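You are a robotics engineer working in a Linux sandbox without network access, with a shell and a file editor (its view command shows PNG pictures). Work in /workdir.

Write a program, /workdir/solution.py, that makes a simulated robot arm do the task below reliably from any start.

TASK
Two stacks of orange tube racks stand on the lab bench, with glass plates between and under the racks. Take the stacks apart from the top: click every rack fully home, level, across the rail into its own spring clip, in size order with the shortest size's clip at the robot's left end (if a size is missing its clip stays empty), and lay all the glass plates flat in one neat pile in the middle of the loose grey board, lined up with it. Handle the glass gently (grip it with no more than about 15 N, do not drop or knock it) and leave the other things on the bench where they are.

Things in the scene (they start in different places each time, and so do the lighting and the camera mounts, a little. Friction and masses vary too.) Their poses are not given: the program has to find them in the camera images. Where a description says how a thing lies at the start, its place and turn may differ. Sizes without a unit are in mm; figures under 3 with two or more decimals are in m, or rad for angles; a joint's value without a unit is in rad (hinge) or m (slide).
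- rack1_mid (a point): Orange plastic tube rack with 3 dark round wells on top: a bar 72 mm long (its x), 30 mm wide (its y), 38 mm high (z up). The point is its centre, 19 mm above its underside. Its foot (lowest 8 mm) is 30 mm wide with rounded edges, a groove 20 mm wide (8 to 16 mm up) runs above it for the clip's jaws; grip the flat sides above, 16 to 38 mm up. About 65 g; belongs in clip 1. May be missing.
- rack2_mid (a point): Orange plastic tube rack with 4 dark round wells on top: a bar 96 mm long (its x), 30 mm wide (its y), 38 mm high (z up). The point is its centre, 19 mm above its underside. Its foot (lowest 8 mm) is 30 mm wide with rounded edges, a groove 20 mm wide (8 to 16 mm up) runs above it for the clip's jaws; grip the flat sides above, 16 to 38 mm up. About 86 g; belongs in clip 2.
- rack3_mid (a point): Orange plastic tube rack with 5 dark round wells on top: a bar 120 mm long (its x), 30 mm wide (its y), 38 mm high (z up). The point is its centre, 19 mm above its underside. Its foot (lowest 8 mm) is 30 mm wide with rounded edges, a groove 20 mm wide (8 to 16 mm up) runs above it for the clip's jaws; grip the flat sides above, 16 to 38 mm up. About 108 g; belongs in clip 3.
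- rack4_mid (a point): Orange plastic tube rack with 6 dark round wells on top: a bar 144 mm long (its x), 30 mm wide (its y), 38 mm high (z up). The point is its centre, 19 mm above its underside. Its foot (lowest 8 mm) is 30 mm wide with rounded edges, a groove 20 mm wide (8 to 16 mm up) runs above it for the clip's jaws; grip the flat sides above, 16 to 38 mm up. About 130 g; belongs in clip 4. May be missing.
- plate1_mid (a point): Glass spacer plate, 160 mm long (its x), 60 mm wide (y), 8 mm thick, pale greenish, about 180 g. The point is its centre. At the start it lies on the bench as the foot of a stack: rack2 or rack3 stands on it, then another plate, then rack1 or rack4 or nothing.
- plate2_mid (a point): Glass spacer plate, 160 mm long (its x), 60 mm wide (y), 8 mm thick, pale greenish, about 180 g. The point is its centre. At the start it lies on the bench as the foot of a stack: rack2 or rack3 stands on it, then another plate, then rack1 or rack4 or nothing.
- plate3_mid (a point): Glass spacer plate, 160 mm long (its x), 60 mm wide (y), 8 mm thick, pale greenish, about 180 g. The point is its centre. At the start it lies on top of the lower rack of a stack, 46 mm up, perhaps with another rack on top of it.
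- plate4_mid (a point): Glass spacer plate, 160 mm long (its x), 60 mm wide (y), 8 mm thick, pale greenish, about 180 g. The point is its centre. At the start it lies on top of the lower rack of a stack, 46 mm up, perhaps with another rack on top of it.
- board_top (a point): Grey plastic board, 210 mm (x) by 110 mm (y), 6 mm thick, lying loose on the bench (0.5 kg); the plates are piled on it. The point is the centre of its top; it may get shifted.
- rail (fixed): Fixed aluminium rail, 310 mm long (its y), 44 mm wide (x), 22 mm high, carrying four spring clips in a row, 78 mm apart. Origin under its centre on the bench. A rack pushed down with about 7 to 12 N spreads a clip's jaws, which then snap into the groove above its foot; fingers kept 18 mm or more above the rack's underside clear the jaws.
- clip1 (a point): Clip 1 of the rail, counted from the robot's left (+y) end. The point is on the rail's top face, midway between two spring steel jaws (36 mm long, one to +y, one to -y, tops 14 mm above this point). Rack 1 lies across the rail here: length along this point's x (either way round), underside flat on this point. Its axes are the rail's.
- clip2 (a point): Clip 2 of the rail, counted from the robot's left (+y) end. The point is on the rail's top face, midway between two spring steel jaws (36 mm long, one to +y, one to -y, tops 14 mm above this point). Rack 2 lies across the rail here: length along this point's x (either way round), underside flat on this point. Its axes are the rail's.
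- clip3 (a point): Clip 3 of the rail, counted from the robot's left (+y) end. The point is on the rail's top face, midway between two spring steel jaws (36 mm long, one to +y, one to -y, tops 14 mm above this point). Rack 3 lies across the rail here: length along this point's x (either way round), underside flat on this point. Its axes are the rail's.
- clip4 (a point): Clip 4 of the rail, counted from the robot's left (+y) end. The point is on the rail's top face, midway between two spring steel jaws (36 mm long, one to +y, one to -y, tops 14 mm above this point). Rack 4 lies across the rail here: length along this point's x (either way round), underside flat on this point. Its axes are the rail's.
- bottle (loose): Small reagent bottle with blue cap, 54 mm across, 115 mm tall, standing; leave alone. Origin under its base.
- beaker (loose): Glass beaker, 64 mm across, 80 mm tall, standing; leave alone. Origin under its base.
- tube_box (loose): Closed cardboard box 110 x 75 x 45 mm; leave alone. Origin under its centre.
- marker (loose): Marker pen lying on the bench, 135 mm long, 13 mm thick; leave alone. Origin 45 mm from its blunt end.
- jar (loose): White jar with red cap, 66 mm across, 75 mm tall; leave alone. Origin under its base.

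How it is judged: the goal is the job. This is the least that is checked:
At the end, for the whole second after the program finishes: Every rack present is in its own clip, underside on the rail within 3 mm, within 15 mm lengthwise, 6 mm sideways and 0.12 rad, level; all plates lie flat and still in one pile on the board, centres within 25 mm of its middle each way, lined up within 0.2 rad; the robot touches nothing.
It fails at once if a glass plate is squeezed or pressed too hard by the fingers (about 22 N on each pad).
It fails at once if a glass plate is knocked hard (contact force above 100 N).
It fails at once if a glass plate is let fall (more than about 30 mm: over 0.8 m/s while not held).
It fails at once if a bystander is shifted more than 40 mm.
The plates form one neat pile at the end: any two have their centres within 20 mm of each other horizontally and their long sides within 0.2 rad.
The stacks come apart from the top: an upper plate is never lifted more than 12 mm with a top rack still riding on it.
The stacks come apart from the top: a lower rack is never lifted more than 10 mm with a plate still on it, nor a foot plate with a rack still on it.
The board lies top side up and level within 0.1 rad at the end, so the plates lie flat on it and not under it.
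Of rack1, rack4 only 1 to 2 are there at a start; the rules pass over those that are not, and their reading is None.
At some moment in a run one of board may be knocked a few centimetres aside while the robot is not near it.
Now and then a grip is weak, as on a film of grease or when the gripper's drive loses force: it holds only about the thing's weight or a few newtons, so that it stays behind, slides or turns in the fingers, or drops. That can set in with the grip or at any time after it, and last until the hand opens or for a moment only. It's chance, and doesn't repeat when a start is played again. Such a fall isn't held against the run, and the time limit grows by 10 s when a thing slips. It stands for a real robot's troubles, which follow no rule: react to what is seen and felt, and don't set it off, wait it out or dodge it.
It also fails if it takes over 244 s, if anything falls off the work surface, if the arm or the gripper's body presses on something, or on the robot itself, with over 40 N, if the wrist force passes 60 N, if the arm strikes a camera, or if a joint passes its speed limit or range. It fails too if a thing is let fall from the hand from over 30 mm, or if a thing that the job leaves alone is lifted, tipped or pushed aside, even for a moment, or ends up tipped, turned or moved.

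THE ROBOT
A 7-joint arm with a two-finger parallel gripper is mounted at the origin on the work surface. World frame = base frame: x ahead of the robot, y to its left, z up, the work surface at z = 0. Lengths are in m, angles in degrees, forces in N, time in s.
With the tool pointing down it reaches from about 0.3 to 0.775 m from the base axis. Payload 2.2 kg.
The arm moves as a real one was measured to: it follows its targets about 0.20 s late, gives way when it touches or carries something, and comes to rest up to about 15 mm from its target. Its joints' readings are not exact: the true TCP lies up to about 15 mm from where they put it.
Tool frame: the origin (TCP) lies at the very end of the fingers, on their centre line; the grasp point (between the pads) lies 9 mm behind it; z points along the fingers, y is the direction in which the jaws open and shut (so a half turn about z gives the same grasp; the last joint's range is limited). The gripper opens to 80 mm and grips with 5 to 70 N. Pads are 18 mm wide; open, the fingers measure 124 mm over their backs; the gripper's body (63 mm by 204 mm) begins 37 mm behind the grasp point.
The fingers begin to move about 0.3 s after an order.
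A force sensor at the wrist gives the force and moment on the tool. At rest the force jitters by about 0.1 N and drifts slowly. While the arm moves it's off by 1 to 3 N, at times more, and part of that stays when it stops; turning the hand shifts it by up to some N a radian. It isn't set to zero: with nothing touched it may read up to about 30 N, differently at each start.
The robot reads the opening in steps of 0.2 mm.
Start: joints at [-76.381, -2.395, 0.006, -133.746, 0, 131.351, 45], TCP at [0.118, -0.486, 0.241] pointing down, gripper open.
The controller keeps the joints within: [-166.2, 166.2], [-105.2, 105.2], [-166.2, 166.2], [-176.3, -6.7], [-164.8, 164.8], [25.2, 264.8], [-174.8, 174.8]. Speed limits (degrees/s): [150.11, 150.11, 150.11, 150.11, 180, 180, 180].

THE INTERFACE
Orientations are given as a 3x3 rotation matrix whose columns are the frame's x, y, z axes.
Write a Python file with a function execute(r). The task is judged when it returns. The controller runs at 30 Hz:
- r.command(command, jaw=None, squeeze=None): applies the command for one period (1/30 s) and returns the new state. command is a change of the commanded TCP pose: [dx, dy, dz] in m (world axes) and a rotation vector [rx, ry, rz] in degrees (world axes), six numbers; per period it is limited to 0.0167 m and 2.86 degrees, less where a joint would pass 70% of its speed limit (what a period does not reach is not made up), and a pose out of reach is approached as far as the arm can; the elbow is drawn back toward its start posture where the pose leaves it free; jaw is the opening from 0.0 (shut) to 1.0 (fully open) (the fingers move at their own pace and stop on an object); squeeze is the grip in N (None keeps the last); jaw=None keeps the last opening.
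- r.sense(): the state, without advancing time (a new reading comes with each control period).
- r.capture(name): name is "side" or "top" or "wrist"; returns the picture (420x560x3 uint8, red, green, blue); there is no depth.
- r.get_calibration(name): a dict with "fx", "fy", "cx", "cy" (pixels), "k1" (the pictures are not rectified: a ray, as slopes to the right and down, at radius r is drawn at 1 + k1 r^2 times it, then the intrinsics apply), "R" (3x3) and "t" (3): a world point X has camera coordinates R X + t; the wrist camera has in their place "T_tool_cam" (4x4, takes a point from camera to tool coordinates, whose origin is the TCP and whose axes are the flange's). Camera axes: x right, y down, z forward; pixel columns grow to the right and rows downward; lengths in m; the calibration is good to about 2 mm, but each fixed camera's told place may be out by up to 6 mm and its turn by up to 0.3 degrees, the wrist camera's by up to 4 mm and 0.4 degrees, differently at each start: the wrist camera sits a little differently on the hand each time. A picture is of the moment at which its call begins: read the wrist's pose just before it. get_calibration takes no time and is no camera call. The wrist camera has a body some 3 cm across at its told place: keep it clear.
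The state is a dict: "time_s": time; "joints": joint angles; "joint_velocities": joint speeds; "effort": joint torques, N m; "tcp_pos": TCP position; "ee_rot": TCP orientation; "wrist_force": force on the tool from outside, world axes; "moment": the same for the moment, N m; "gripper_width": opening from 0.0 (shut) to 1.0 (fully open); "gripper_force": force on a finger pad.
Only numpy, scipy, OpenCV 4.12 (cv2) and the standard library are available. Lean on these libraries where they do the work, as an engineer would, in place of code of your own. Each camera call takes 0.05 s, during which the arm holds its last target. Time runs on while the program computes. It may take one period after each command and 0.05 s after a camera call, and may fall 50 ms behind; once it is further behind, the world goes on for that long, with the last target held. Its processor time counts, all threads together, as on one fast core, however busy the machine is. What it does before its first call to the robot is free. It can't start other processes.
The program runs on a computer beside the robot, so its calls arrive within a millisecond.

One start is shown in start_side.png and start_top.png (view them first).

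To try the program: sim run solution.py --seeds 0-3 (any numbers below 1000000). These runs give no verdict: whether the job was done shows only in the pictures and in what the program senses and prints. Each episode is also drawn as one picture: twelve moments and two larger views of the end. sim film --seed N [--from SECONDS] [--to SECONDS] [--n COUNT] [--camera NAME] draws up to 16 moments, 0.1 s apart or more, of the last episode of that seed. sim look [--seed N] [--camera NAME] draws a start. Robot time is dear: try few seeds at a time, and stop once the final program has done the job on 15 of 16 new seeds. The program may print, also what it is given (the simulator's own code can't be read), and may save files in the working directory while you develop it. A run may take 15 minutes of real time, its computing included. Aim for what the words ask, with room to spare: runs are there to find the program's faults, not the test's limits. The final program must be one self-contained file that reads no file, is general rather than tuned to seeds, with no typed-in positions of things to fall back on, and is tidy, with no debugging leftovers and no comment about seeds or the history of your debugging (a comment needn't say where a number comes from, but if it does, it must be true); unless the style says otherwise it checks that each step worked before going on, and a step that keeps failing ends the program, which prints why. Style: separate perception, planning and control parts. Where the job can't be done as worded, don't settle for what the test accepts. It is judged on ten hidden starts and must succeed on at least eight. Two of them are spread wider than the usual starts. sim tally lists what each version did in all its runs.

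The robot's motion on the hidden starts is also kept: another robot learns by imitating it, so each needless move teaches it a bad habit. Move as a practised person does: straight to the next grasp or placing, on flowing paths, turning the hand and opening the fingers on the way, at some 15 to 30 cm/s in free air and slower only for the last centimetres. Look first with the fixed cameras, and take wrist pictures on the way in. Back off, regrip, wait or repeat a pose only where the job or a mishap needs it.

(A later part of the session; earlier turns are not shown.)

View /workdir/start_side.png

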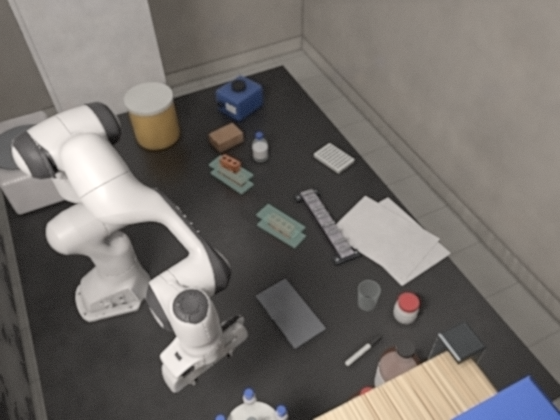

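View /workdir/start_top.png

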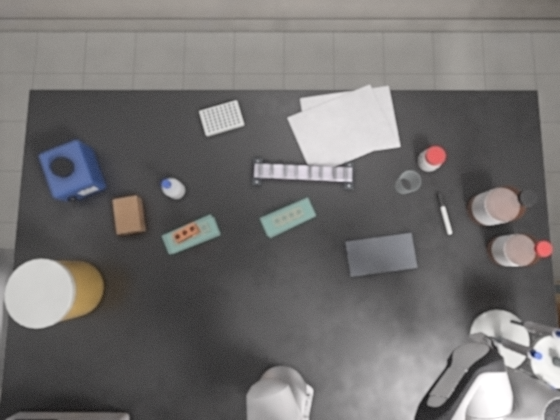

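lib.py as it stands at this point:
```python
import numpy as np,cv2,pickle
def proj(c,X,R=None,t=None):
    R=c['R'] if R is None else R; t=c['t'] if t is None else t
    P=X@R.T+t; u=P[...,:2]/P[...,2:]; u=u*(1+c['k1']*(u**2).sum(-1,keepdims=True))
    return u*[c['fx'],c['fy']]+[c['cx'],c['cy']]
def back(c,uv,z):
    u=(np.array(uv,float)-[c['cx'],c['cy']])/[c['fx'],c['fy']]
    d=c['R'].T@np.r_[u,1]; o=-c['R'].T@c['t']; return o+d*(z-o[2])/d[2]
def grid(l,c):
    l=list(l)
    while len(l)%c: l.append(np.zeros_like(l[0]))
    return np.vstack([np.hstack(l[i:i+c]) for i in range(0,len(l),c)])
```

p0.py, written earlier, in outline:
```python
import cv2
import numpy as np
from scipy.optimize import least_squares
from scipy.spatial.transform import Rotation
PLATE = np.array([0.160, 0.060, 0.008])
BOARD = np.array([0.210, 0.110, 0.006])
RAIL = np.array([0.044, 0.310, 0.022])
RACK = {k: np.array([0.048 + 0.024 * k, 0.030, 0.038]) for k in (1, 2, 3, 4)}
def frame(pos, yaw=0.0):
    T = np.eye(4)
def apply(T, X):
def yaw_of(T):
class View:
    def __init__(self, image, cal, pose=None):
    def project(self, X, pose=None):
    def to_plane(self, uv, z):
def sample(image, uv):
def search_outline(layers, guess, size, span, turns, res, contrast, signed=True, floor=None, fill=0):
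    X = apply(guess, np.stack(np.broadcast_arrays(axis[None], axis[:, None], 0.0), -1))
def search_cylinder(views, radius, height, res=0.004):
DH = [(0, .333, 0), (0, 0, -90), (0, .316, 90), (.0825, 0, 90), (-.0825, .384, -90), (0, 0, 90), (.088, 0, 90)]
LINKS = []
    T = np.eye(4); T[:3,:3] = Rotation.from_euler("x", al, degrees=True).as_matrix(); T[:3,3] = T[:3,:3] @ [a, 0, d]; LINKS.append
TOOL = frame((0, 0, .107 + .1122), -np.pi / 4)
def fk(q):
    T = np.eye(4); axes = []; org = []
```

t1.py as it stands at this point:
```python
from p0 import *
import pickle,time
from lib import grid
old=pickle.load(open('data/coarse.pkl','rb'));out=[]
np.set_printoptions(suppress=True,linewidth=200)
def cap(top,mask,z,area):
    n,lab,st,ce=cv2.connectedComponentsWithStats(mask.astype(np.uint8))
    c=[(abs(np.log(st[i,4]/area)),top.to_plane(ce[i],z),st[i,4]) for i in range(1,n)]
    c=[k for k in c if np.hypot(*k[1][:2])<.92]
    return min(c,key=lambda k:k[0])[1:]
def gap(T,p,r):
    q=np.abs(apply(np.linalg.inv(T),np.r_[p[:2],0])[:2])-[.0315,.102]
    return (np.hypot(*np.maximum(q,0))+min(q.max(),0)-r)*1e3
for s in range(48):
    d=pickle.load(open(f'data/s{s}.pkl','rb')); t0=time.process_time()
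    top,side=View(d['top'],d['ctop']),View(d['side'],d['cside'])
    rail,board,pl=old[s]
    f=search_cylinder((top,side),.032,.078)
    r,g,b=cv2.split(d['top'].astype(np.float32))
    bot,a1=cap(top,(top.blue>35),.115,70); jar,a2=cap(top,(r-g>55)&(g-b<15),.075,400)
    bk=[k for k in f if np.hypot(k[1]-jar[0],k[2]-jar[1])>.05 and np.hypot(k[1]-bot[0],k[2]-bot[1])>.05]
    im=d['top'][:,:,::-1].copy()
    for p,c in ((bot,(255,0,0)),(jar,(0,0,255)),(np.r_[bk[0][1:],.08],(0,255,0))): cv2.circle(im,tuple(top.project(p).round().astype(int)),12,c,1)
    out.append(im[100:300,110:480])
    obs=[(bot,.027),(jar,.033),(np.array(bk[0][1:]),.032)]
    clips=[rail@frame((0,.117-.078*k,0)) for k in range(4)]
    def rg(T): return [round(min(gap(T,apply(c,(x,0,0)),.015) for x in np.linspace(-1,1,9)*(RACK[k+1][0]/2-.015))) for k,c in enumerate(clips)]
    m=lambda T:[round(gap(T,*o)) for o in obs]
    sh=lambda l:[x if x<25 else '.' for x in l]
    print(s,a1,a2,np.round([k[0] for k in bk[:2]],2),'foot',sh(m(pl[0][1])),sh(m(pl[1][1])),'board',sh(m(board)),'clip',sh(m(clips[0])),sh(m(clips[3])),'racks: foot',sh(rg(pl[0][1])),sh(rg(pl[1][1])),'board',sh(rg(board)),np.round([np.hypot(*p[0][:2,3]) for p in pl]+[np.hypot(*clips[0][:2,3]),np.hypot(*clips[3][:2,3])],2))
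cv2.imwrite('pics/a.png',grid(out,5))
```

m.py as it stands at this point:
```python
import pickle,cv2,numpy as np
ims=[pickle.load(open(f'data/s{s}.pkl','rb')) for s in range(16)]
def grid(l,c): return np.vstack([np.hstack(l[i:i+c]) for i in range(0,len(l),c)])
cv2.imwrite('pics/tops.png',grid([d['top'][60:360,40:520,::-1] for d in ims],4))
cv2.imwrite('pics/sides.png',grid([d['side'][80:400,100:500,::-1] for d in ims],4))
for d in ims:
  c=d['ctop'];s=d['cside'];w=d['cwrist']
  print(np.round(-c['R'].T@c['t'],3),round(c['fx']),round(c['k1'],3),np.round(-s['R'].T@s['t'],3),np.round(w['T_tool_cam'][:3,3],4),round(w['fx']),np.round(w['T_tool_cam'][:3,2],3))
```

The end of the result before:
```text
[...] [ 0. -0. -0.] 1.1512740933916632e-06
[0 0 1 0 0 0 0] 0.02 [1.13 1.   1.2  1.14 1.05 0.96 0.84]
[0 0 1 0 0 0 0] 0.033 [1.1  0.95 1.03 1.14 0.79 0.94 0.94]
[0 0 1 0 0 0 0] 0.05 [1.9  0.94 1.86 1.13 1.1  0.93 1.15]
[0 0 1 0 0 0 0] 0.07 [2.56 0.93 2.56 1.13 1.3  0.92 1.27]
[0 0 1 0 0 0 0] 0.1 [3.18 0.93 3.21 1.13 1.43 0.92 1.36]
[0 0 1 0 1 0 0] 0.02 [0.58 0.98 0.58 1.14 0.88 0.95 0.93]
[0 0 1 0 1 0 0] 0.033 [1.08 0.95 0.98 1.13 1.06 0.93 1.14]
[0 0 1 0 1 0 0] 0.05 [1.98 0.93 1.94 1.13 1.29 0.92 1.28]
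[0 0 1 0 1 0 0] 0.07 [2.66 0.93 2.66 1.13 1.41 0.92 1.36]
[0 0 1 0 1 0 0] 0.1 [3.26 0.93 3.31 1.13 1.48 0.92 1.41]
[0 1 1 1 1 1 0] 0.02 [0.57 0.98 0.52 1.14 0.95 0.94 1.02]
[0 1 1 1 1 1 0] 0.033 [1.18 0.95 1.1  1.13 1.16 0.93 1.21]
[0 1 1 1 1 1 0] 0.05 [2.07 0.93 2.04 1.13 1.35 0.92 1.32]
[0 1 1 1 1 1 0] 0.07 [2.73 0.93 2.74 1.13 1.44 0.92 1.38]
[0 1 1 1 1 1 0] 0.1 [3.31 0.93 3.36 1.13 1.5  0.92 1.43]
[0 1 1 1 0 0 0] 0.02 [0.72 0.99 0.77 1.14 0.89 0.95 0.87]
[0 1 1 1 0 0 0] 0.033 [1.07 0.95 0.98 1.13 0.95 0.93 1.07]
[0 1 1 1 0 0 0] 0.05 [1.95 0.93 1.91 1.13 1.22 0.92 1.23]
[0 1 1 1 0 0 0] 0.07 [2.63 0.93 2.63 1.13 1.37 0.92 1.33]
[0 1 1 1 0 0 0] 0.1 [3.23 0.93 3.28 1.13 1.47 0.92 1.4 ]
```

```bash
cd /workdir; cat >> lib.py <<'E'
def plot(t,ys,title='',w=1900,h=210,lim=None):
    im=np.full((h,w,3),255,np.uint8);ys=[np.asarray(y) for y in ys]
    lo,hi=lim or (min(y.min() for y in ys),max(y.max() for y in ys))
    X=(np.asarray(t)-t[0])/(t[-1]-t[0])*(w-1);Y=lambda y:(hi-y)/(hi-lo+1e-9)*(h-10)+5
    st=1 if t[-1]-t[0]<45 else 5
    for k in range(int(np.ceil(t[0]/st))*st,int(t[-1])+1,st):
        x=int((k-t[0])/(t[-1]-t[0])*(w-1));cv2.line(im,(x,0),(x,h),(230,230,230));cv2.putText(im,str(k),(x,h-4),0,.4,(0,0,0))
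    cv2.line(im,(0,int(Y(0))),(w,int(Y(0))),(150,150,150));cv2.line(im,(0,h-1),(w,h-1),(0,0,0))
    for y,c in zip(ys,[(0,0,220),(0,150,0),(220,0,0),(0,0,0),(200,0,200)]): cv2.polylines(im,[np.int32(np.c_[X,Y(y)]*16)],False,c,1,cv2.LINE_AA,4)
    cv2.putText(im,'%s [%.2f %.2f]'%(title,lo,hi),(5,15),0,.5,(0,0,0));return im
E
python3 - <<'E'
exec(open('t2.py').read())
from lib import plot
W=np.array([0,1,1,1,1,1,0]);G=.02
best=[]
for W in ([0,1,1,1,1,1,0],[0,0,1,0,1,0,0],[0,0,1,0,0,0,0],[0,1,1,1,1,1,1],[1,1,1,1,1,1,0]):
  for G in (.016,.02,.024,.028):
    W=np.array(W);r=0
    for L in (log,log2):
        Q,q,v,t=ikall(L);e=Q-q-.18*v;r+=(e[:,[0,2,4]]**2).mean()
    best.append((r,list(W),G))
best.sort();print(best[:5]);_,W,G=best[0];W=np.array(W)
Q,q,v,t=ikall(log);ims=[]
for j in range(7):
    e=Q[:,j]-q[:,j];acc=np.gradient(v[:,j],t);m=np.abs(v[:,j])>1
    A=np.c_[v[:,j],acc,np.sign(v[:,j])];c=np.linalg.lstsq(A[m],e[m],rcond=None)[0]
    print(j,c.round(3),(e-A@c)[m].std().round(2))
    ims.append(plot(t,[e-A[:,:2]@c[:2],np.tanh(v[:,j]/3)*.5],str(j),lim=(-1.5,1.5)))
cv2.imwrite('pics/a.png',np.vstack(ims))
E
```

View /workdir/pics/a.png

```text
[-0. -0. -0.] 1.1241550426088764e-06
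[-0. -0.  0.] 9.500166852083325e-07
[ 0. -0. -0.] 1.1512740933916632e-06
[(np.float64(2.0638994650759743), [np.int64(0), np.int64(0), np.int64(1), np.int64(0), np.int64(1), np.int64(0), np.int64(0)], 0.024), (np.float64(2.754630513111857), [np.int64(0), np.int64(1), np.int64(1), np.int64(1), np.int64(1), np.int64(1), np.int64(0)], 0.02), (np.float64(2.9596929256776408), [np.int64(0), np.int64(1), np.int64(1), np.int64(1), np.int64(1), np.int64(1), np.int64(0)], 0.024), (np.float64(3.0439567185641736), [np.int64(0), np.int64(0), np.int64(1), np.int64(0), np.int64(0), np.int64(0), np.int64(0)], 0.028), (np.float64(3.11480409550198), [np.int64(0), np.int64(0), np.int64(1), np.int64(0), np.int64(1), np.int64(0), np.int64(0)], 0.02)]
0 [0.144 0.015 1.1  ] 0.27
1 [0.213 0.024 0.96 ] 0.5
2 [0.103 0.015 0.98 ] 0.33
3 [0.261 0.017 0.742] 0.64
4 [0.15  0.011 1.24 ] 0.2
5 [0.18  0.018 1.203] 0.26
6 [0.185 0.01  1.194] 0.27
```

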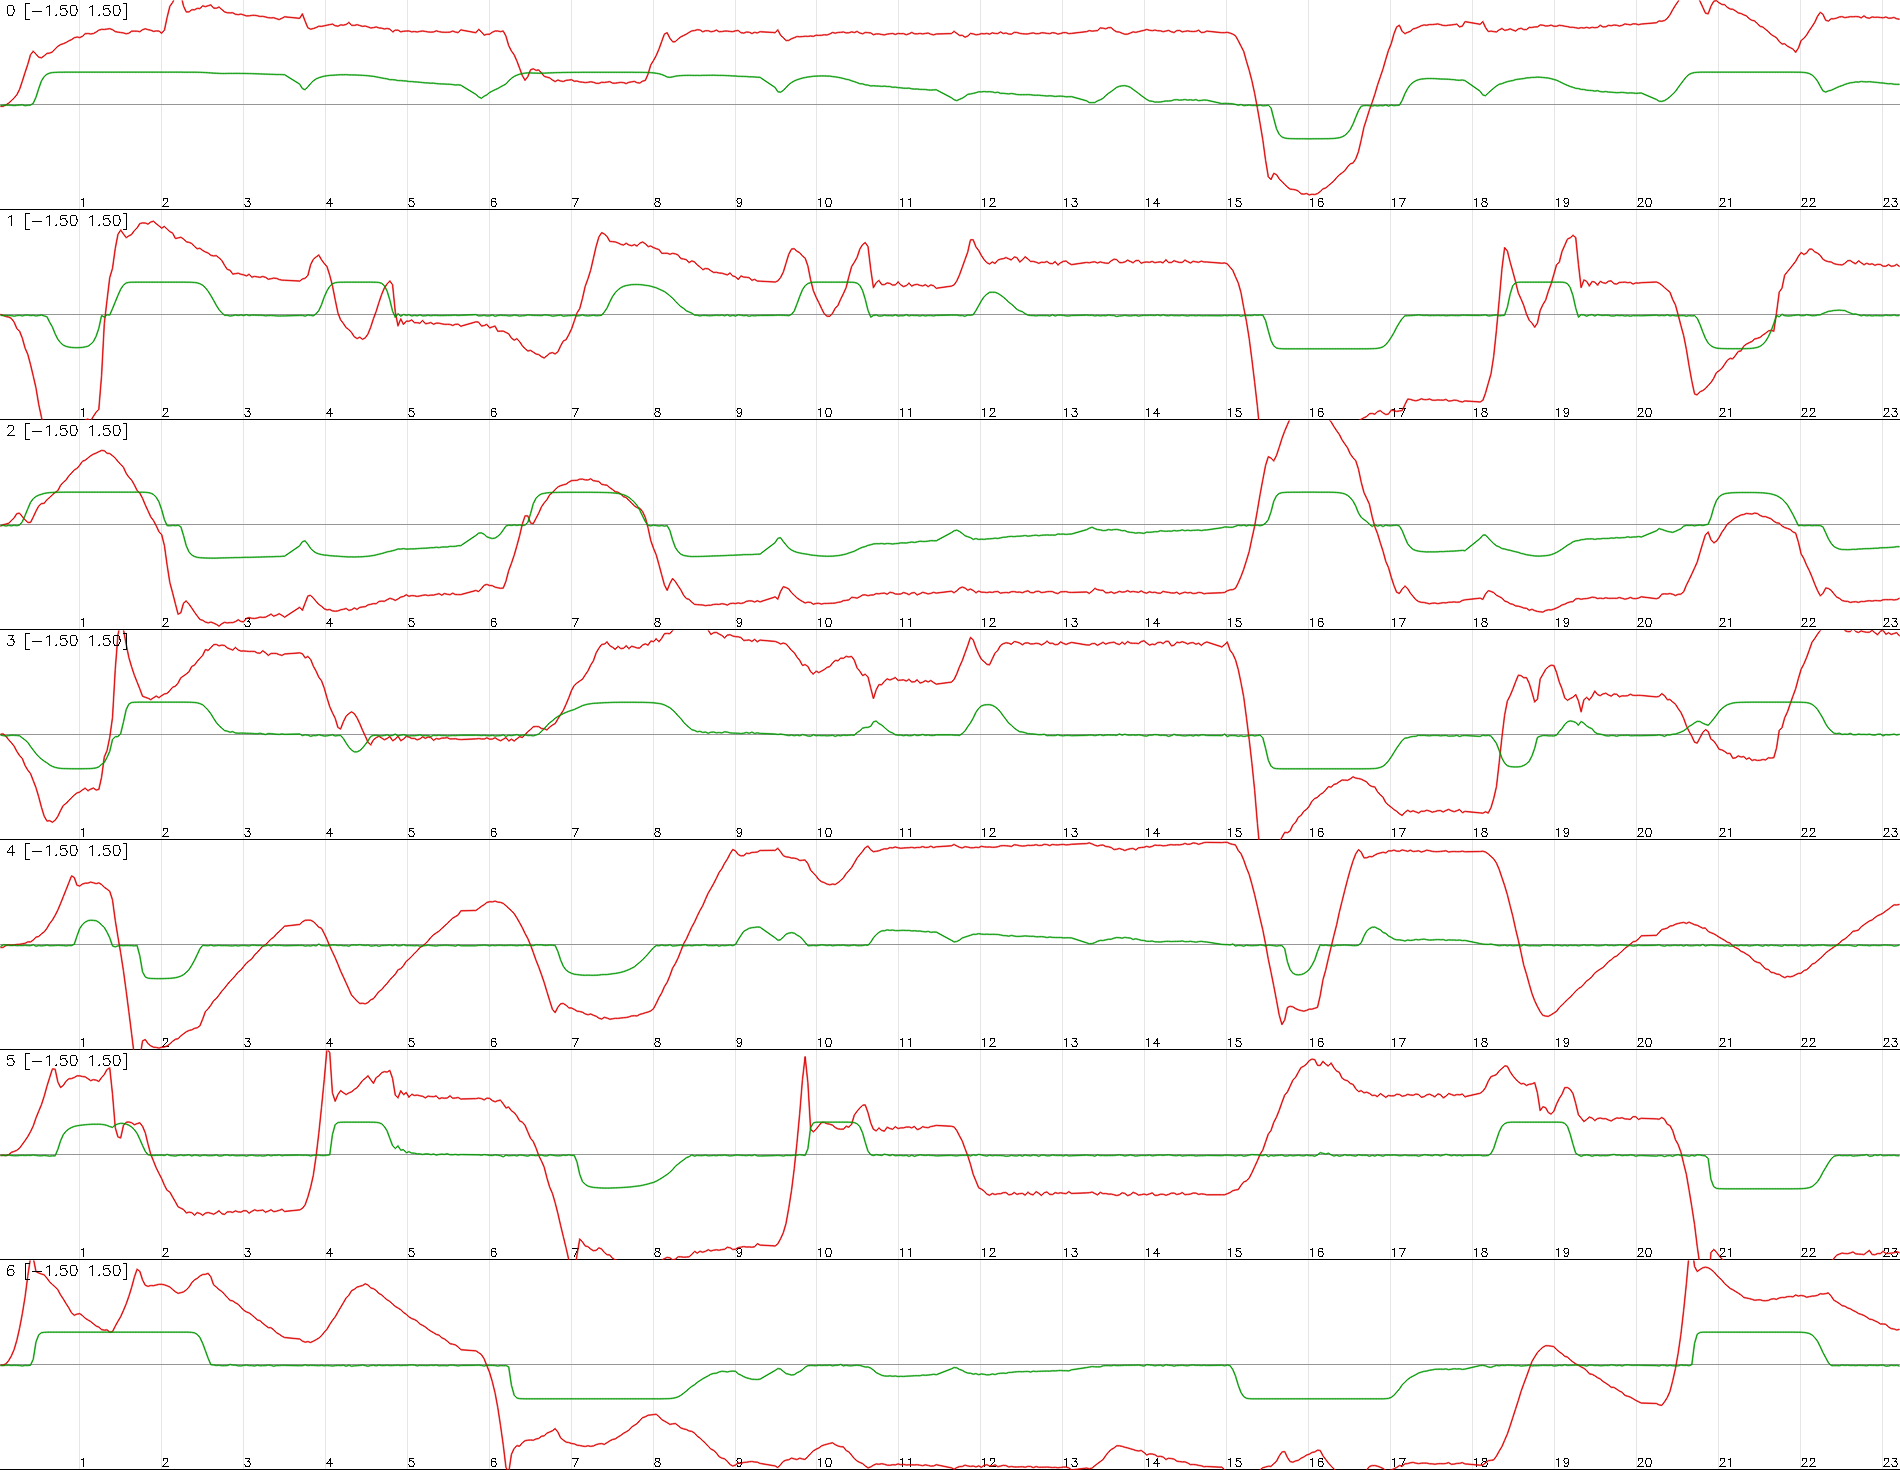

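```bash
cd /workdir; cat >> p0.py <<'E'

def twist(v):
    T = np.eye(4); T[:3, :3] = cv2.Rodrigues(np.asarray(v[3:], float))[0]; T[:3, 3] = v[:3]; return T

def segment(a, b, step):
    a, b = np.array(a, float), np.array(b, float)
    n = max(int(np.linalg.norm(b - a) / step), 2)
    return a + (b - a) * (np.arange(n)[:, None] + 0.5) / n, np.tile((b - a) / np.linalg.norm(b - a), (n, 1))

def outline(size, eye=None, step=0.005):
    c = np.array([[1, -1, 0], [1, 1, 0], [-1, 1, 0], [-1, -1, 0]]) * size / 2
    parts = []
    for a, b in zip(c, np.roll(c, -1, 0)):
        mid = (a + b) / 2
        drop = [0, 0, -size[2] if eye is not None and (eye - mid) @ mid > 0 else 0]
        parts.append(segment(a + drop, b + drop, step))
    return tuple(np.vstack(p) for p in zip(*parts))

def find_edges(view, feature, T, model, reach, contrast, signed=True):
    X, along = model
    uv = view.project(apply(T, X))
    t = view.project(apply(T, X + 0.001 * along)) - uv
    t /= np.linalg.norm(t, axis=1, keepdims=True) + 1e-9
    n = np.c_[t[:, 1], -t[:, 0]]
    steps = np.arange(-reach - 2, reach + 3)
    line = uv[:, None] + steps[:, None] * n[:, None]
    profile = sum(sample(feature, line + k * t[:, None]) for k in (-2, 0, 2)) / 3
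    slope = profile[:, 2:] - profile[:, :-2]
    slope = slope if signed else np.abs(slope)
    inner = slope[:, 1:-1]
    peak = (inner >= slope[:, :-2]) & (inner > slope[:, 2:])
    k = np.argmax(inner * peak * (1 - 0.5 * (steps[2:-2] / reach) ** 2), 1)
    i = np.arange(len(X))
    a, b, c = slope[i, k], slope[i, k + 1], slope[i, k + 2]
    shift = k - reach + 0.5 * (a - c) / np.minimum(a - 2 * b + c, -1e-6)
    ok = peak[i, k] & (b > contrast) & (sample(view.clear, line).min(1) > 0.99)
    return X[ok], (uv + shift[:, None] * n)[ok], n[ok]

def fit(view, T, marks, sig):
    X, uv, n = marks
    f = lambda v: np.r_[((view.project(apply(T @ twist(v * sig), X)) - uv) * n).sum(1) / .7, v]
    r = least_squares(f, np.zeros(6), loss='soft_l1', max_nfev=10)
    return T @ twist(r.x * sig), np.median(np.abs(r.fun[:-6])) * .7

def wells(view):
    cs, h = cv2.findContours(view.orange, cv2.RETR_CCOMP, cv2.CHAIN_APPROX_NONE)
    out = []
    for c, k in zip(cs, h[0] if cs else []):
        if k[3] >= 0 and len(c) > 30:
            e = cv2.fitEllipse(c)
            if abs(cv2.contourArea(c) / (np.pi / 4 * e[1][0] * e[1][1]) - 1) < .04 and e[1][0] > .5 * e[1][1]: out.append(e[0] + (e[1][1],))
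    return np.array(out).reshape(-1, 3)
E
cat > t3.py <<'E'
from p0 import *
import pickle
from lib import grid
np.set_printoptions(suppress=True,linewidth=200,precision=2)
obs={}
for name,seed in (('ex2',3),('ex1',0)):
  log,pics,cal=pickle.load(open(f'data/{name}.pkl','rb'));c=cal['wrist']
  rail,board,pl=pickle.load(open('data/coarse.pkl','rb'))[seed]
  out=[];O=[]
  for i,p in enumerate(pics):
    s,im=p[:2];T,_=fk(np.radians(s['joints']));v=View(im,c,T@c['T_tool_cam']);v.clear[315:]=0
    d=im[:,:,::-1].copy()
    for nm,G,size,feat in (('rail',rail,RAIL,v.grey),('board',board,BOARD,v.grey+2*v.blue)):
        sc,P=max((search_outline([(v,feat)],G@frame((0,0,dz)),size,.025,np.radians([-4,-2,0,2,4]),.002,20) for dz in (-.008,0,.008)),key=lambda k:k[0])
        if sc<.42: continue
        for reach in (5,3,2):
            m=find_edges(v,feat,P,outline(size,apply(np.linalg.inv(P),v.pose[:3,3]) if nm=='board' else None),reach,8)
            P,e=fit(v,P,m,np.array([.01,.01,.01,.01,.01,.1]))
        print(i,nm,round(sc,2),len(m[0]),round(e,2),(P[:3,3]-G[:3,3])*1e3,np.degrees(Rotation.from_matrix(P[:3,:3]@G[:3,:3].T).as_rotvec()))
        O.append((nm,i,m,G))
        for u in m[1]: cv2.circle(d,tuple(u.round().astype(int)),1,(0,0,255))
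    W=wells(v)
    for j,(U,F,k,G) in enumerate(pl):
        X=v.to_plane(W[:,:2],.092);L=apply(np.linalg.inv(G),X);ok=np.hypot(*L[:,:2].T)<.09
        if ok.sum()==k+2:
            uv=W[ok][np.argsort(L[ok,0]),:2];X=np.c_[(np.arange(k+2)-(k+1)/2)*.024,np.zeros((k+2,2))]
            m=(np.repeat(X,2,0),np.repeat(uv,2,0),np.tile(np.eye(2),(k+2,1)))
            P,e=fit(v,G,m,np.array([.02,.02,.02,.001,.001,.2]));print(i,'rack',k,round(e,2),(P[:3,3]-G[:3,3])*1e3)
            O.append(('rack%d'%k,i,m,G))
    out.append(d)
  obs[name]=O
  cv2.imwrite(f'pics/{name}.png',cv2.resize(grid(out,5),None,fx=.7,fy=.7,interpolation=cv2.INTER_AREA))
pickle.dump(obs,open('data/obs.pkl','wb'))
E
python3 t3.py
cat > t4.py <<'E'
from p0 import *
import pickle
np.set_printoptions(suppress=True,linewidth=200,precision=2)
for name,O in pickle.load(open('data/obs.pkl','rb')).items():
  log,pics,cal=pickle.load(open(f'data/{name}.pkl','rb'));c=cal['wrist']
  names=sorted({o[0] for o in O});v=View(pics[0][1],c,np.eye(4))
  sig=np.r_[[.01]*7,[.0025]*3,[.004]*3,[.02,.02,.1]*len(names),.05,.05]
  def f(x,sep=False):
    p=x*sig;R=[]
    for nm,i,(X,uv,n),G in O:
        k=13+3*names.index(nm);T=G@frame((p[k],p[k+1],0),p[k+2])
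        if 'rack' in nm: X=X*(1+p[-1 if nm=='rack1' else -2])
        C=fk(np.radians(pics[i][0]['joints'])+p[:7])[0]@c['T_tool_cam']@twist(p[7:13])
        R.append(((v.project(apply(T,X),C)-uv)*n).sum(1))
    return R if sep else np.r_[np.concatenate(R),x]
  r=least_squares(f,np.zeros(len(sig)),loss='soft_l1');p=r.x*sig
  print(np.degrees(p[:7]),p[7:10]*1e3,np.degrees(p[10:13]),p[13:]*1e3)
  for o,e in zip(O,f(r.x,True)): print(o[0],o[1],np.sqrt((e**2).mean()).round(2),np.median(abs(e)).round(2),end=' | ')
  print()
E
python3 t4.py
```

```text
2 rack 4 0.74 [ 0.22 -7.89  5.24]
3 rack 1 0.22 [ 5.85 -4.54  7.61]
4 board 0.51 66 0.06 [ 7.46  1.64 -2.37] [-1.12 -1.2  -1.34]
4 rack 1 0.13 [ 4.06 -4.91  2.29]
5 rack 1 0.1 [ 5.25 -1.56  6.59]
6 rack 1 0.08 [ 4.15 -3.12  7.11]
7 board 0.46 55 0.04 [ 9.03  3.63 -0.83] [-0.3  -1.49 -1.15]
7 rack 1 0.05 [ 4.23 -4.42  8.5 ]
8 board 0.7 117 0.06 [10.85  4.1   4.47] [-1.09 -1.17 -1.14]
9 board 0.72 104 0.05 [11.21  5.44  4.91] [-0.62 -0.48 -1.11]
10 board 0.58 78 0.05 [8.95 7.81 4.89] [-0.46 -0.62 -0.88]
11 board 0.8 106 0.05 [11.44  5.4   5.2 ] [-0.61 -0.42 -1.12]
12 rail 0.6 98 0.17 [ 8.03 -5.64  9.8 ] [-0.66  0.06  1.1 ]
13 rail 0.57 94 0.28 [ 5.35 -5.59  5.06] [-2.75  0.04  1.24]
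14 rail 0.49 72 0.09 [ 6.79 -3.35 10.35] [-1.46 -0.25  1.42]
15 rail 0.83 126 0.24 [  5.55 -10.26   8.04] [-0.54 -2.18  0.66]
16 rail 0.84 123 0.41 [ 0.94 -3.63 -6.28] [1.18 5.37 0.19]
17 rail 0.52 102 0.15 [  3.49 -10.16   5.05] [-0.4   0.3   0.53]
18 rail 0.58 99 0.35 [  2.26 -13.32   0.25] [ 1.81  0.3  -0.15]
19 rail 0.6 101 0.3 [  2.67 -12.53   1.44] [ 1.43  0.15 -0.02]
20 rail 0.46 66 0.17 [ 2.73 -8.2   3.63] [-0.23  0.58  0.15]
21 rail 0.46 66 0.18 [ 3.93 -9.36  3.95] [-0.52 -0.2   0.83]
22 rail 0.46 68 0.23 [  4.35 -10.01   2.17] [-0.39 -0.12  0.93]
0 rack 1 0.08 [  3.5  -13.49   3.05]
1 rack 1 0.33 [ 4.48 -8.73  2.66]
2 rail 0.89 135 0.16 [ 13.47 -10.02   8.72] [-1.64 -2.04  0.97]
2 board 0.62 115 0.11 [ 4.76 -8.59  3.98] [-2.09 -2.25  1.25]
3 board 0.47 67 0.08 [ 2.11 -6.34  4.99] [-0.75 -0.76  1.34]
5 rail 0.44 98 0.67 [  7.85 -37.5    4.17] [-0.04 -0.81  0.56]
6 board 0.83 110 0.05 [ 8.91 -8.09  6.33] [-0.93 -0.3   1.35]
8 rack 4 0.15 [ 4.76 -6.91  9.56]
[-0.12  0.71  0.64  0.37  1.81 -0.91 -0.71] [0.19 0.15 0.08] [ 0.17  0.17 -0.03] [ 10.87  -2.98 -22.78   3.19   2.97   4.74   1.81   0.03 -11.54   0.66   3.68  17.7   14.38  14.08]
rack4 2 0.14 0.12 | rack1 3 0.38 0.36 | board 4 0.65 0.41 | rack1 4 0.3 0.24 | rack1 5 0.32 0.33 | rack1 6 0.44 0.32 | board 7 1.12 0.38 | rack1 7 0.35 0.36 | board 8 0.55 0.22 | board 9 0.2 0.13 | board 10 0.68 0.45 | board 11 0.32 0.23 | rail 12 0.82 0.47 | rail 13 0.82 0.54 | rail 14 1.11 0.59 | rail 15 0.8 0.36 | rail 16 4.94 0.34 | rail 17 0.75 0.46 | rail 18 1.07 0.29 | rail 19 0.99 0.28 | rail 20 0.72 0.47 | rail 21 0.53 0.24 | rail 22 0.87 0.62 | 
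[ 0.9  -0.46 -0.66  2.    1.86 -2.5   5.61] [  5.26 -17.07  13.49] [-0.13 -0.34 -0.01] [   3.79  -21.29  -98.21   29.34    2.12  -60.7     2.94  -15.7  -154.72   28.84  -18.57 -106.45   20.31   20.09]
rack1 0 0.86 0.52 | rack1 1 0.45 0.43 | rail 2 2.36 0.37 | board 2 0.89 0.55 | board 3 0.38 0.14 | rail 5 13.19 0.88 | board 6 0.18 0.09 | rack4 8 0.33 0.13 |
```

```bash
cd /workdir; cat >> p0.py <<'E'

def ring(c, r, n=12):
    a = np.arange(n) * 2 * np.pi / n
    return np.array(c) + r * np.c_[np.cos(a), np.sin(a), 0 * a], np.c_[-np.sin(a), np.cos(a), 0 * a]

def image_edges(view, T, model):
    X, along = model
    uv = view.project(apply(T, X))
    t = view.project(apply(T, X + 0.001 * along)) - uv
    t /= np.linalg.norm(t, axis=1, keepdims=True) + 1e-9
    return uv, t, np.c_[t[:, 1], -t[:, 0]]

def slide(view, feature, T, model, reach, contrast):
    uv, t, n = image_edges(view, T, model)
    k = np.arange(-reach, reach + 1)
    shifts = np.stack(np.meshgrid(k, k), -1).reshape(-1, 2)
    at = uv + shifts[:, None]
    step = sample(feature, at + n) - sample(feature, at - n)
    score = (step / (np.abs(step) + contrast) * sample(view.clear, at)).mean(1)
    return score.max(), shifts[score.argmax()]
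E
sed -i 's/def find_edges(view, feature, T, model, reach, contrast, signed=True):/def find_edges(view, feature, T, model, reach, contrast, signed=True, shift0=0):/; s/^    steps = np.arange(-reach - 2, reach + 3)/    uv = uv + shift0\n&/' p0.py
cat > t5.py <<'E'
from p0 import *
import pickle
from lib import grid
np.set_printoptions(suppress=True,linewidth=200,precision=2)
def edges(p,sg,w=.04):
    a0,a1,b0,b1,c,d,e=p*1e-3
    L=[((.009,w+a0,-.002),(.009,w+a1,-.016)),((.007,w+b0,-.018),(-.007,w+b1,-.018)),((.009,w+.002,c),(.009,w+.0065,c)),((.009,w+.002,d),(.009,w+.0065,d)),((-.009,w+.002,e),(-.009,w+.0065,e))]
    out=[]
    for a,b in L:
        a=np.array(a)*[1,sg,1];b=np.array(b)*[1,sg,1]
        out.append(segment(a,b,.001) if sg<0 else segment(b,a,.001))
    return out
cat=lambda l:tuple(np.concatenate(p) for p in zip(*l))
p0=np.array([7.6,7.6,7.6,7.6,0,-18,-18.]);D=[];out=[]
for s in range(48):
    d=pickle.load(open(f'data/s{s}.pkl','rb'));c=d['cwrist'];v=View(d['wrist'],c,c['T_tool_cam']);M=[]
    f=np.log(v.grey+10)*100
    im=cv2.resize(d['wrist'][:,:,::-1],None,fx=3,fy=3)
    for sg in (1,-1):
        E=edges(p0,sg);sc,sh=slide(v,f,np.eye(4),cat(E[:2]),16,30);print(round(sc,2),sh,end=' ')
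        for j,e in enumerate(E):
            m=find_edges(v,f,np.eye(4),e,3,8,j<2,sh)
            idx=[np.argmin(np.abs(e[0]-x).sum(1)) for x in m[0]];M.append((sg,j,idx,m))
            for u in m[1]: cv2.circle(im,tuple((u*3+1).round().astype(int)),1,(0,0,255))
    print();D.append((v,M));out.append(np.hstack([im[930:1230,210:510],im[930:1230,1020:1320]]))
cv2.imwrite('pics/a.png',grid(out[:12],3))
p=p0.copy();sig=np.array([.002]*3+[.003]*3)
def res(v,M,p,x):
    E={sg:edges(p,sg) for sg in(1,-1)}
    return np.concatenate([((v.project(E[sg][j][0][idx].reshape(-1,3),v.pose@twist(x*sig))-m[1])*m[2]).sum(1) for sg,j,idx,m in M])
from scipy.sparse import lil_matrix
ns=[len(res(v,M,p,np.zeros(6)))+6 for v,M in D];S=lil_matrix((sum(ns),7+6*48));S[:,:7]=1;o=0
for i,n in enumerate(ns): S[o:o+n,7+6*i:13+6*i]=1;o+=n
r=least_squares(lambda z:np.concatenate([np.r_[res(v,M,z[:7],z[7+6*i:13+6*i])/.5,z[7+6*i:13+6*i]] for i,(v,M) in enumerate(D)]),np.r_[p0,np.zeros(288)],jac_sparsity=S,loss='soft_l1',max_nfev=25)
X=r.x[7:].reshape(-1,6)*sig*1e3;print(r.x[:7],X.mean(0),X.std(0),np.abs(X).max(0),np.median(abs(r.fun))*.5)
print(np.array([np.percentile(np.abs(res(v,M,r.x[:7],X[i]/sig/1e3)),80) for i,(v,M) in enumerate(D)]))
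E
python3 t5.py
```

View /workdir/pics/a.png

```text
0.19 [16 -7] 0.2 [-16   4] 
0.07 [-1  6] 0.18 [12 10] 
0.31 [16  3] 0.26 [5 8] 
0.23 [16 -8] 0.14 [2 9] 
0.31 [16 -6] 0.22 [-16  -8] 
0.2 [ 16 -16] 0.15 [ 9 11] 
0.17 [ 4 -1] 0.22 [-5 -4] 
0.32 [16  2] 0.26 [-6  0] 
0.36 [16  7] 0.28 [-7  0] 
0.15 [ 16 -13] 0.2 [-16  -2] 
0.12 [-16  -1] 0.21 [-4  0] 
0.24 [16  2] 0.3 [ 4 -6] 
0.22 [16 -8] 0.17 [-10  -8] 
0.25 [-15  15] 0.22 [ 4 11] 
0.33 [ 0 -1] 0.24 [-16   1] 
0.36 [13  7] 0.15 [14  9] 
0.29 [16  7] 0.12 [-8 -1] 
0.23 [16 -8] 0.12 [-8  1] 
0.21 [1 6] 0.19 [-5  1] 
0.38 [14  8] 0.1 [-7  0] 
0.18 [16 -8] 0.23 [-5 -9] 
0.21 [16 -9] 0.22 [-3 -3] 
0.31 [16 -1] 0.23 [ 4 -1] 
0.31 [1 4] 0.16 [2 1] 
0.36 [10 -8] 0.26 [-5 -3] 
0.36 [12  7] 0.18 [-6  8] 
0.24 [16 10] 0.19 [-6 -1] 
0.2 [ 1 -6] 0.33 [-15  -1] 
0.35 [12 -5] 0.22 [-3 -5] 
0.23 [16 -1] 0.18 [ 0 13] 
0.38 [16  3] 0.31 [-16   1] 
0.19 [ 6 -8] 0.25 [-16  -5] 
0.26 [16 -2] 0.24 [-4  8] 
0.14 [-3 -6] 0.21 [ -1 -14] 
0.4 [14 10] 0.26 [-11 -13] 
0.29 [16  0] 0.29 [-16   5] 
0.33 [ -1 -11] 0.31 [-16  -2] 
0.39 [12  0] 0.26 [2 5] 
0.25 [-1  0] 0.22 [-16  -1] 
0.35 [  3 -11] 0.26 [-16  -6] 
0.36 [ 8 -2] 0.16 [-2  1] 
0.26 [ 0 -5] 0.2 [-6  2] 
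0.33 [15  5] 0.13 [-4  0] 
0.13 [ -2 -12] 0.25 [-4 -8] 
0.33 [15  9] 0.28 [-13   7] 
0.21 [-5  0] 0.23 [15 14] 
0.21 [ 16 -10] 0.25 [16  0] 
0.36 [15 -5] 0.18 [  1 -12] 
[ 10.36  10.56   9.36   9.35  -0.41 -16.53 -16.57] [-0.64 -0.69  0.17  0.11 -0.17  2.75] [ 2.02  2.73  3.93  1.46  2.76 23.32] [ 4.74 10.09 11.88  4.36 10.08 88.5 ] 0.2609619476249276
[1.32 1.38 1.53 1.98 0.52 1.67 0.68 0.49 0.59 0.88 0.8  1.52 0.57 2.03 0.52 0.96 1.2  1.2  1.27 0.61 0.82 1.56 0.42 2.28 1.95 0.53 0.53 0.35 0.24 0.84 0.81 0.31 2.1  0.59 2.22 0.35 0.51 1.87 0.26
 0.37 1.5  0.67 0.6  0.83 1.22 1.96 1.5  0.51]
```

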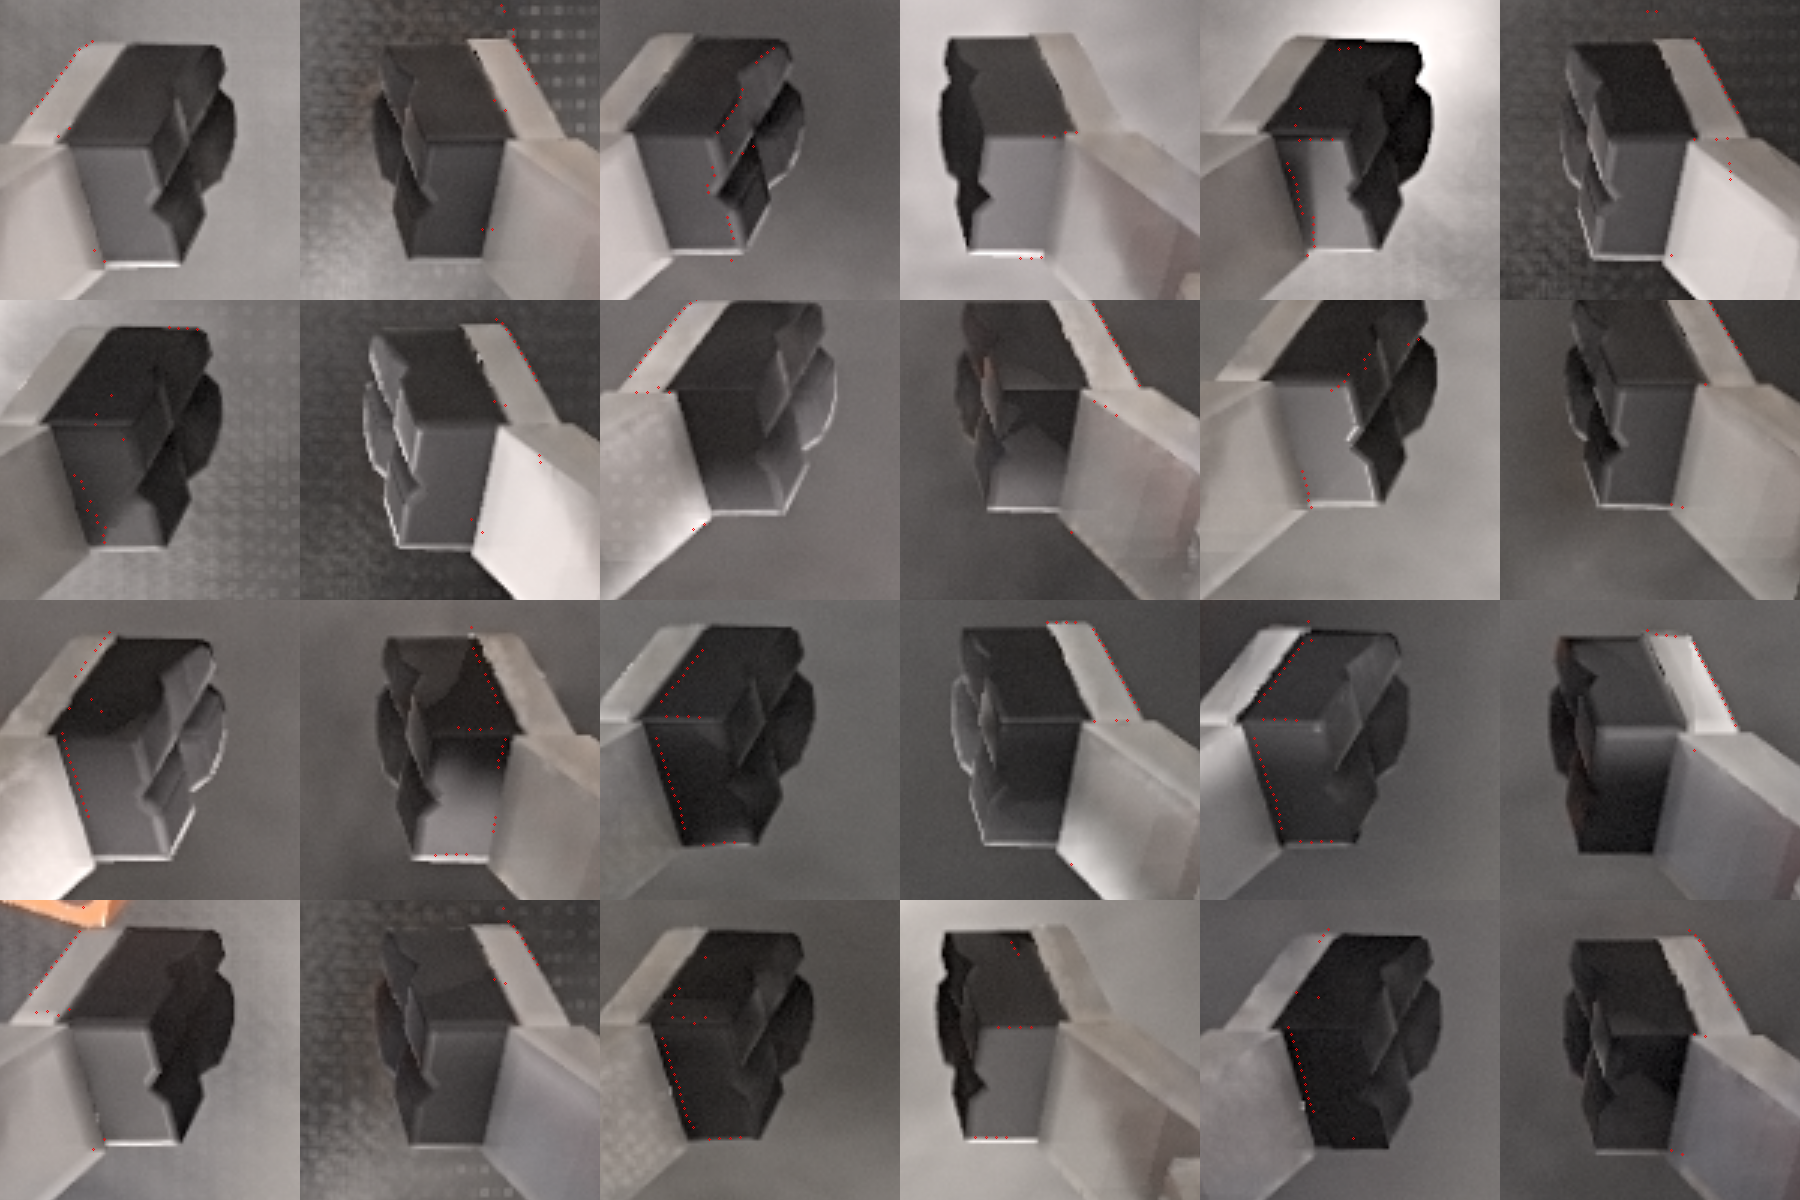

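```bash
cd /workdir; sed -i 's/if sg<0 else segment/if sg>0 else segment/' t5.py; python3 t5.py | awk 'NR<=48{printf "%s | ",$0;next}{print}'
```

View /workdir/pics/a.png

```text
0.61 [4 2] 0.54 [-1  5]  | 0.45 [-5  5] 0.6 [-12   3]  | 0.65 [-1  0] 0.64 [0 2]  | 0.65 [ 2 -3] 0.64 [-7 -1]  | 0.58 [ -4 -15] 0.67 [  1 -12]  | 0.56 [  1 -15] 0.54 [ -4 -10]  | 0.52 [11  8] 0.71 [-5  3]  | 0.67 [-3 -5] 0.72 [-9 -1]  | 0.54 [-5  1] 0.67 [-9  0]  | 0.6 [ 5 -4] 0.5 [-4  2]  | 0.48 [-8  2] 0.71 [-7 -1]  | 0.65 [ 0 -2] 0.74 [3 0]  | 0.64 [ 2 -5] 0.48 [-15   3]  | 0.65 [ 7 -1] 0.47 [-6  6]  | 0.67 [3 1] 0.61 [-1  4]  | 0.64 [-9 -4] 0.31 [5 3]  | 0.52 [-1  3] 0.57 [-9  6]  | 0.61 [ 1 -7] 0.55 [-12  -3]  | 0.53 [4 6] 0.72 [-6  7]  | 0.59 [-7 -3] 0.53 [-10  -1]  | 0.61 [ 2 -4] 0.68 [-6 -1]  | 0.62 [ 1 -9] 0.71 [-6 -4]  | 0.64 [-1 -6] 0.67 [ 1 -2]  | 0.7 [4 2] 0.63 [-8  6]  | 0.61 [-10 -16] 0.6 [-12 -13]  | 0.67 [-8 -1] 0.59 [-10   4]  | 0.55 [ 1 10] 0.67 [-7  5]  | 0.63 [ 4 -8] 0.6 [ 6 -6]  | 0.66 [ -8 -14] 0.61 [-7 -9]  | 0.66 [2 2] 0.67 [-5  6]  | 0.6 [-3 -4] 0.49 [-4  5]  | 0.65 [  9 -10] 0.72 [  3 -10]  | 0.64 [ 0 -3] 0.48 [-14   5]  | 0.49 [ 4 -9] 0.65 [ -4 -15]  | 0.65 [-6  1] 0.58 [-8  5]  | 0.59 [-2 -6] 0.69 [ 5 -2]  | 0.69 [  2 -10] 0.59 [ 4 -8]  | 0.55 [-7 -7] 0.53 [-7  0]  | 0.67 [2 1] 0.6 [-3  1]  | 0.69 [  5 -10] 0.59 [ 1 -6]  | 0.62 [-12 -12] 0.51 [-10  -2]  | 0.68 [ 3 -5] 0.65 [-11  -3]  | 0.65 [-6 -6] 0.58 [-8  0]  | 0.53 [ 4 -5] 0.68 [-7 -9]  | 0.68 [-6 -1] 0.66 [-16   3]  | 0.54 [0 4] 0.68 [-2 -1]  | 0.48 [ 4 -4] 0.64 [-6 -8]  | 0.62 [ -6 -16] 0.63 [ -2 -13]  | [  9.4    9.73   7.94   7.94   0.52 -16.04 -16.11] [ 1.   -1.   -0.31  0.69  0.86  2.26] [1.41 1.87 2.06 3.61 2.56 9.48] [ 4.07  4.34  6.84 21.98 11.72 21.25] 0.25563745432978324
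[0.36 1.1  0.32 0.42 0.59 0.71 1.07 0.3  0.7  1.14 0.93 0.74 0.7  0.64 0.56 1.1  0.32 0.9  0.37 0.33 0.8  0.41 0.27 0.92 0.32 0.62 1.51 0.32 0.59 0.28 0.56 0.76 0.78 0.85 0.57 0.37 0.49 0.67 0.65
 0.43 0.7  0.65 0.55 1.04 0.44 1.   0.94 0.34]
```

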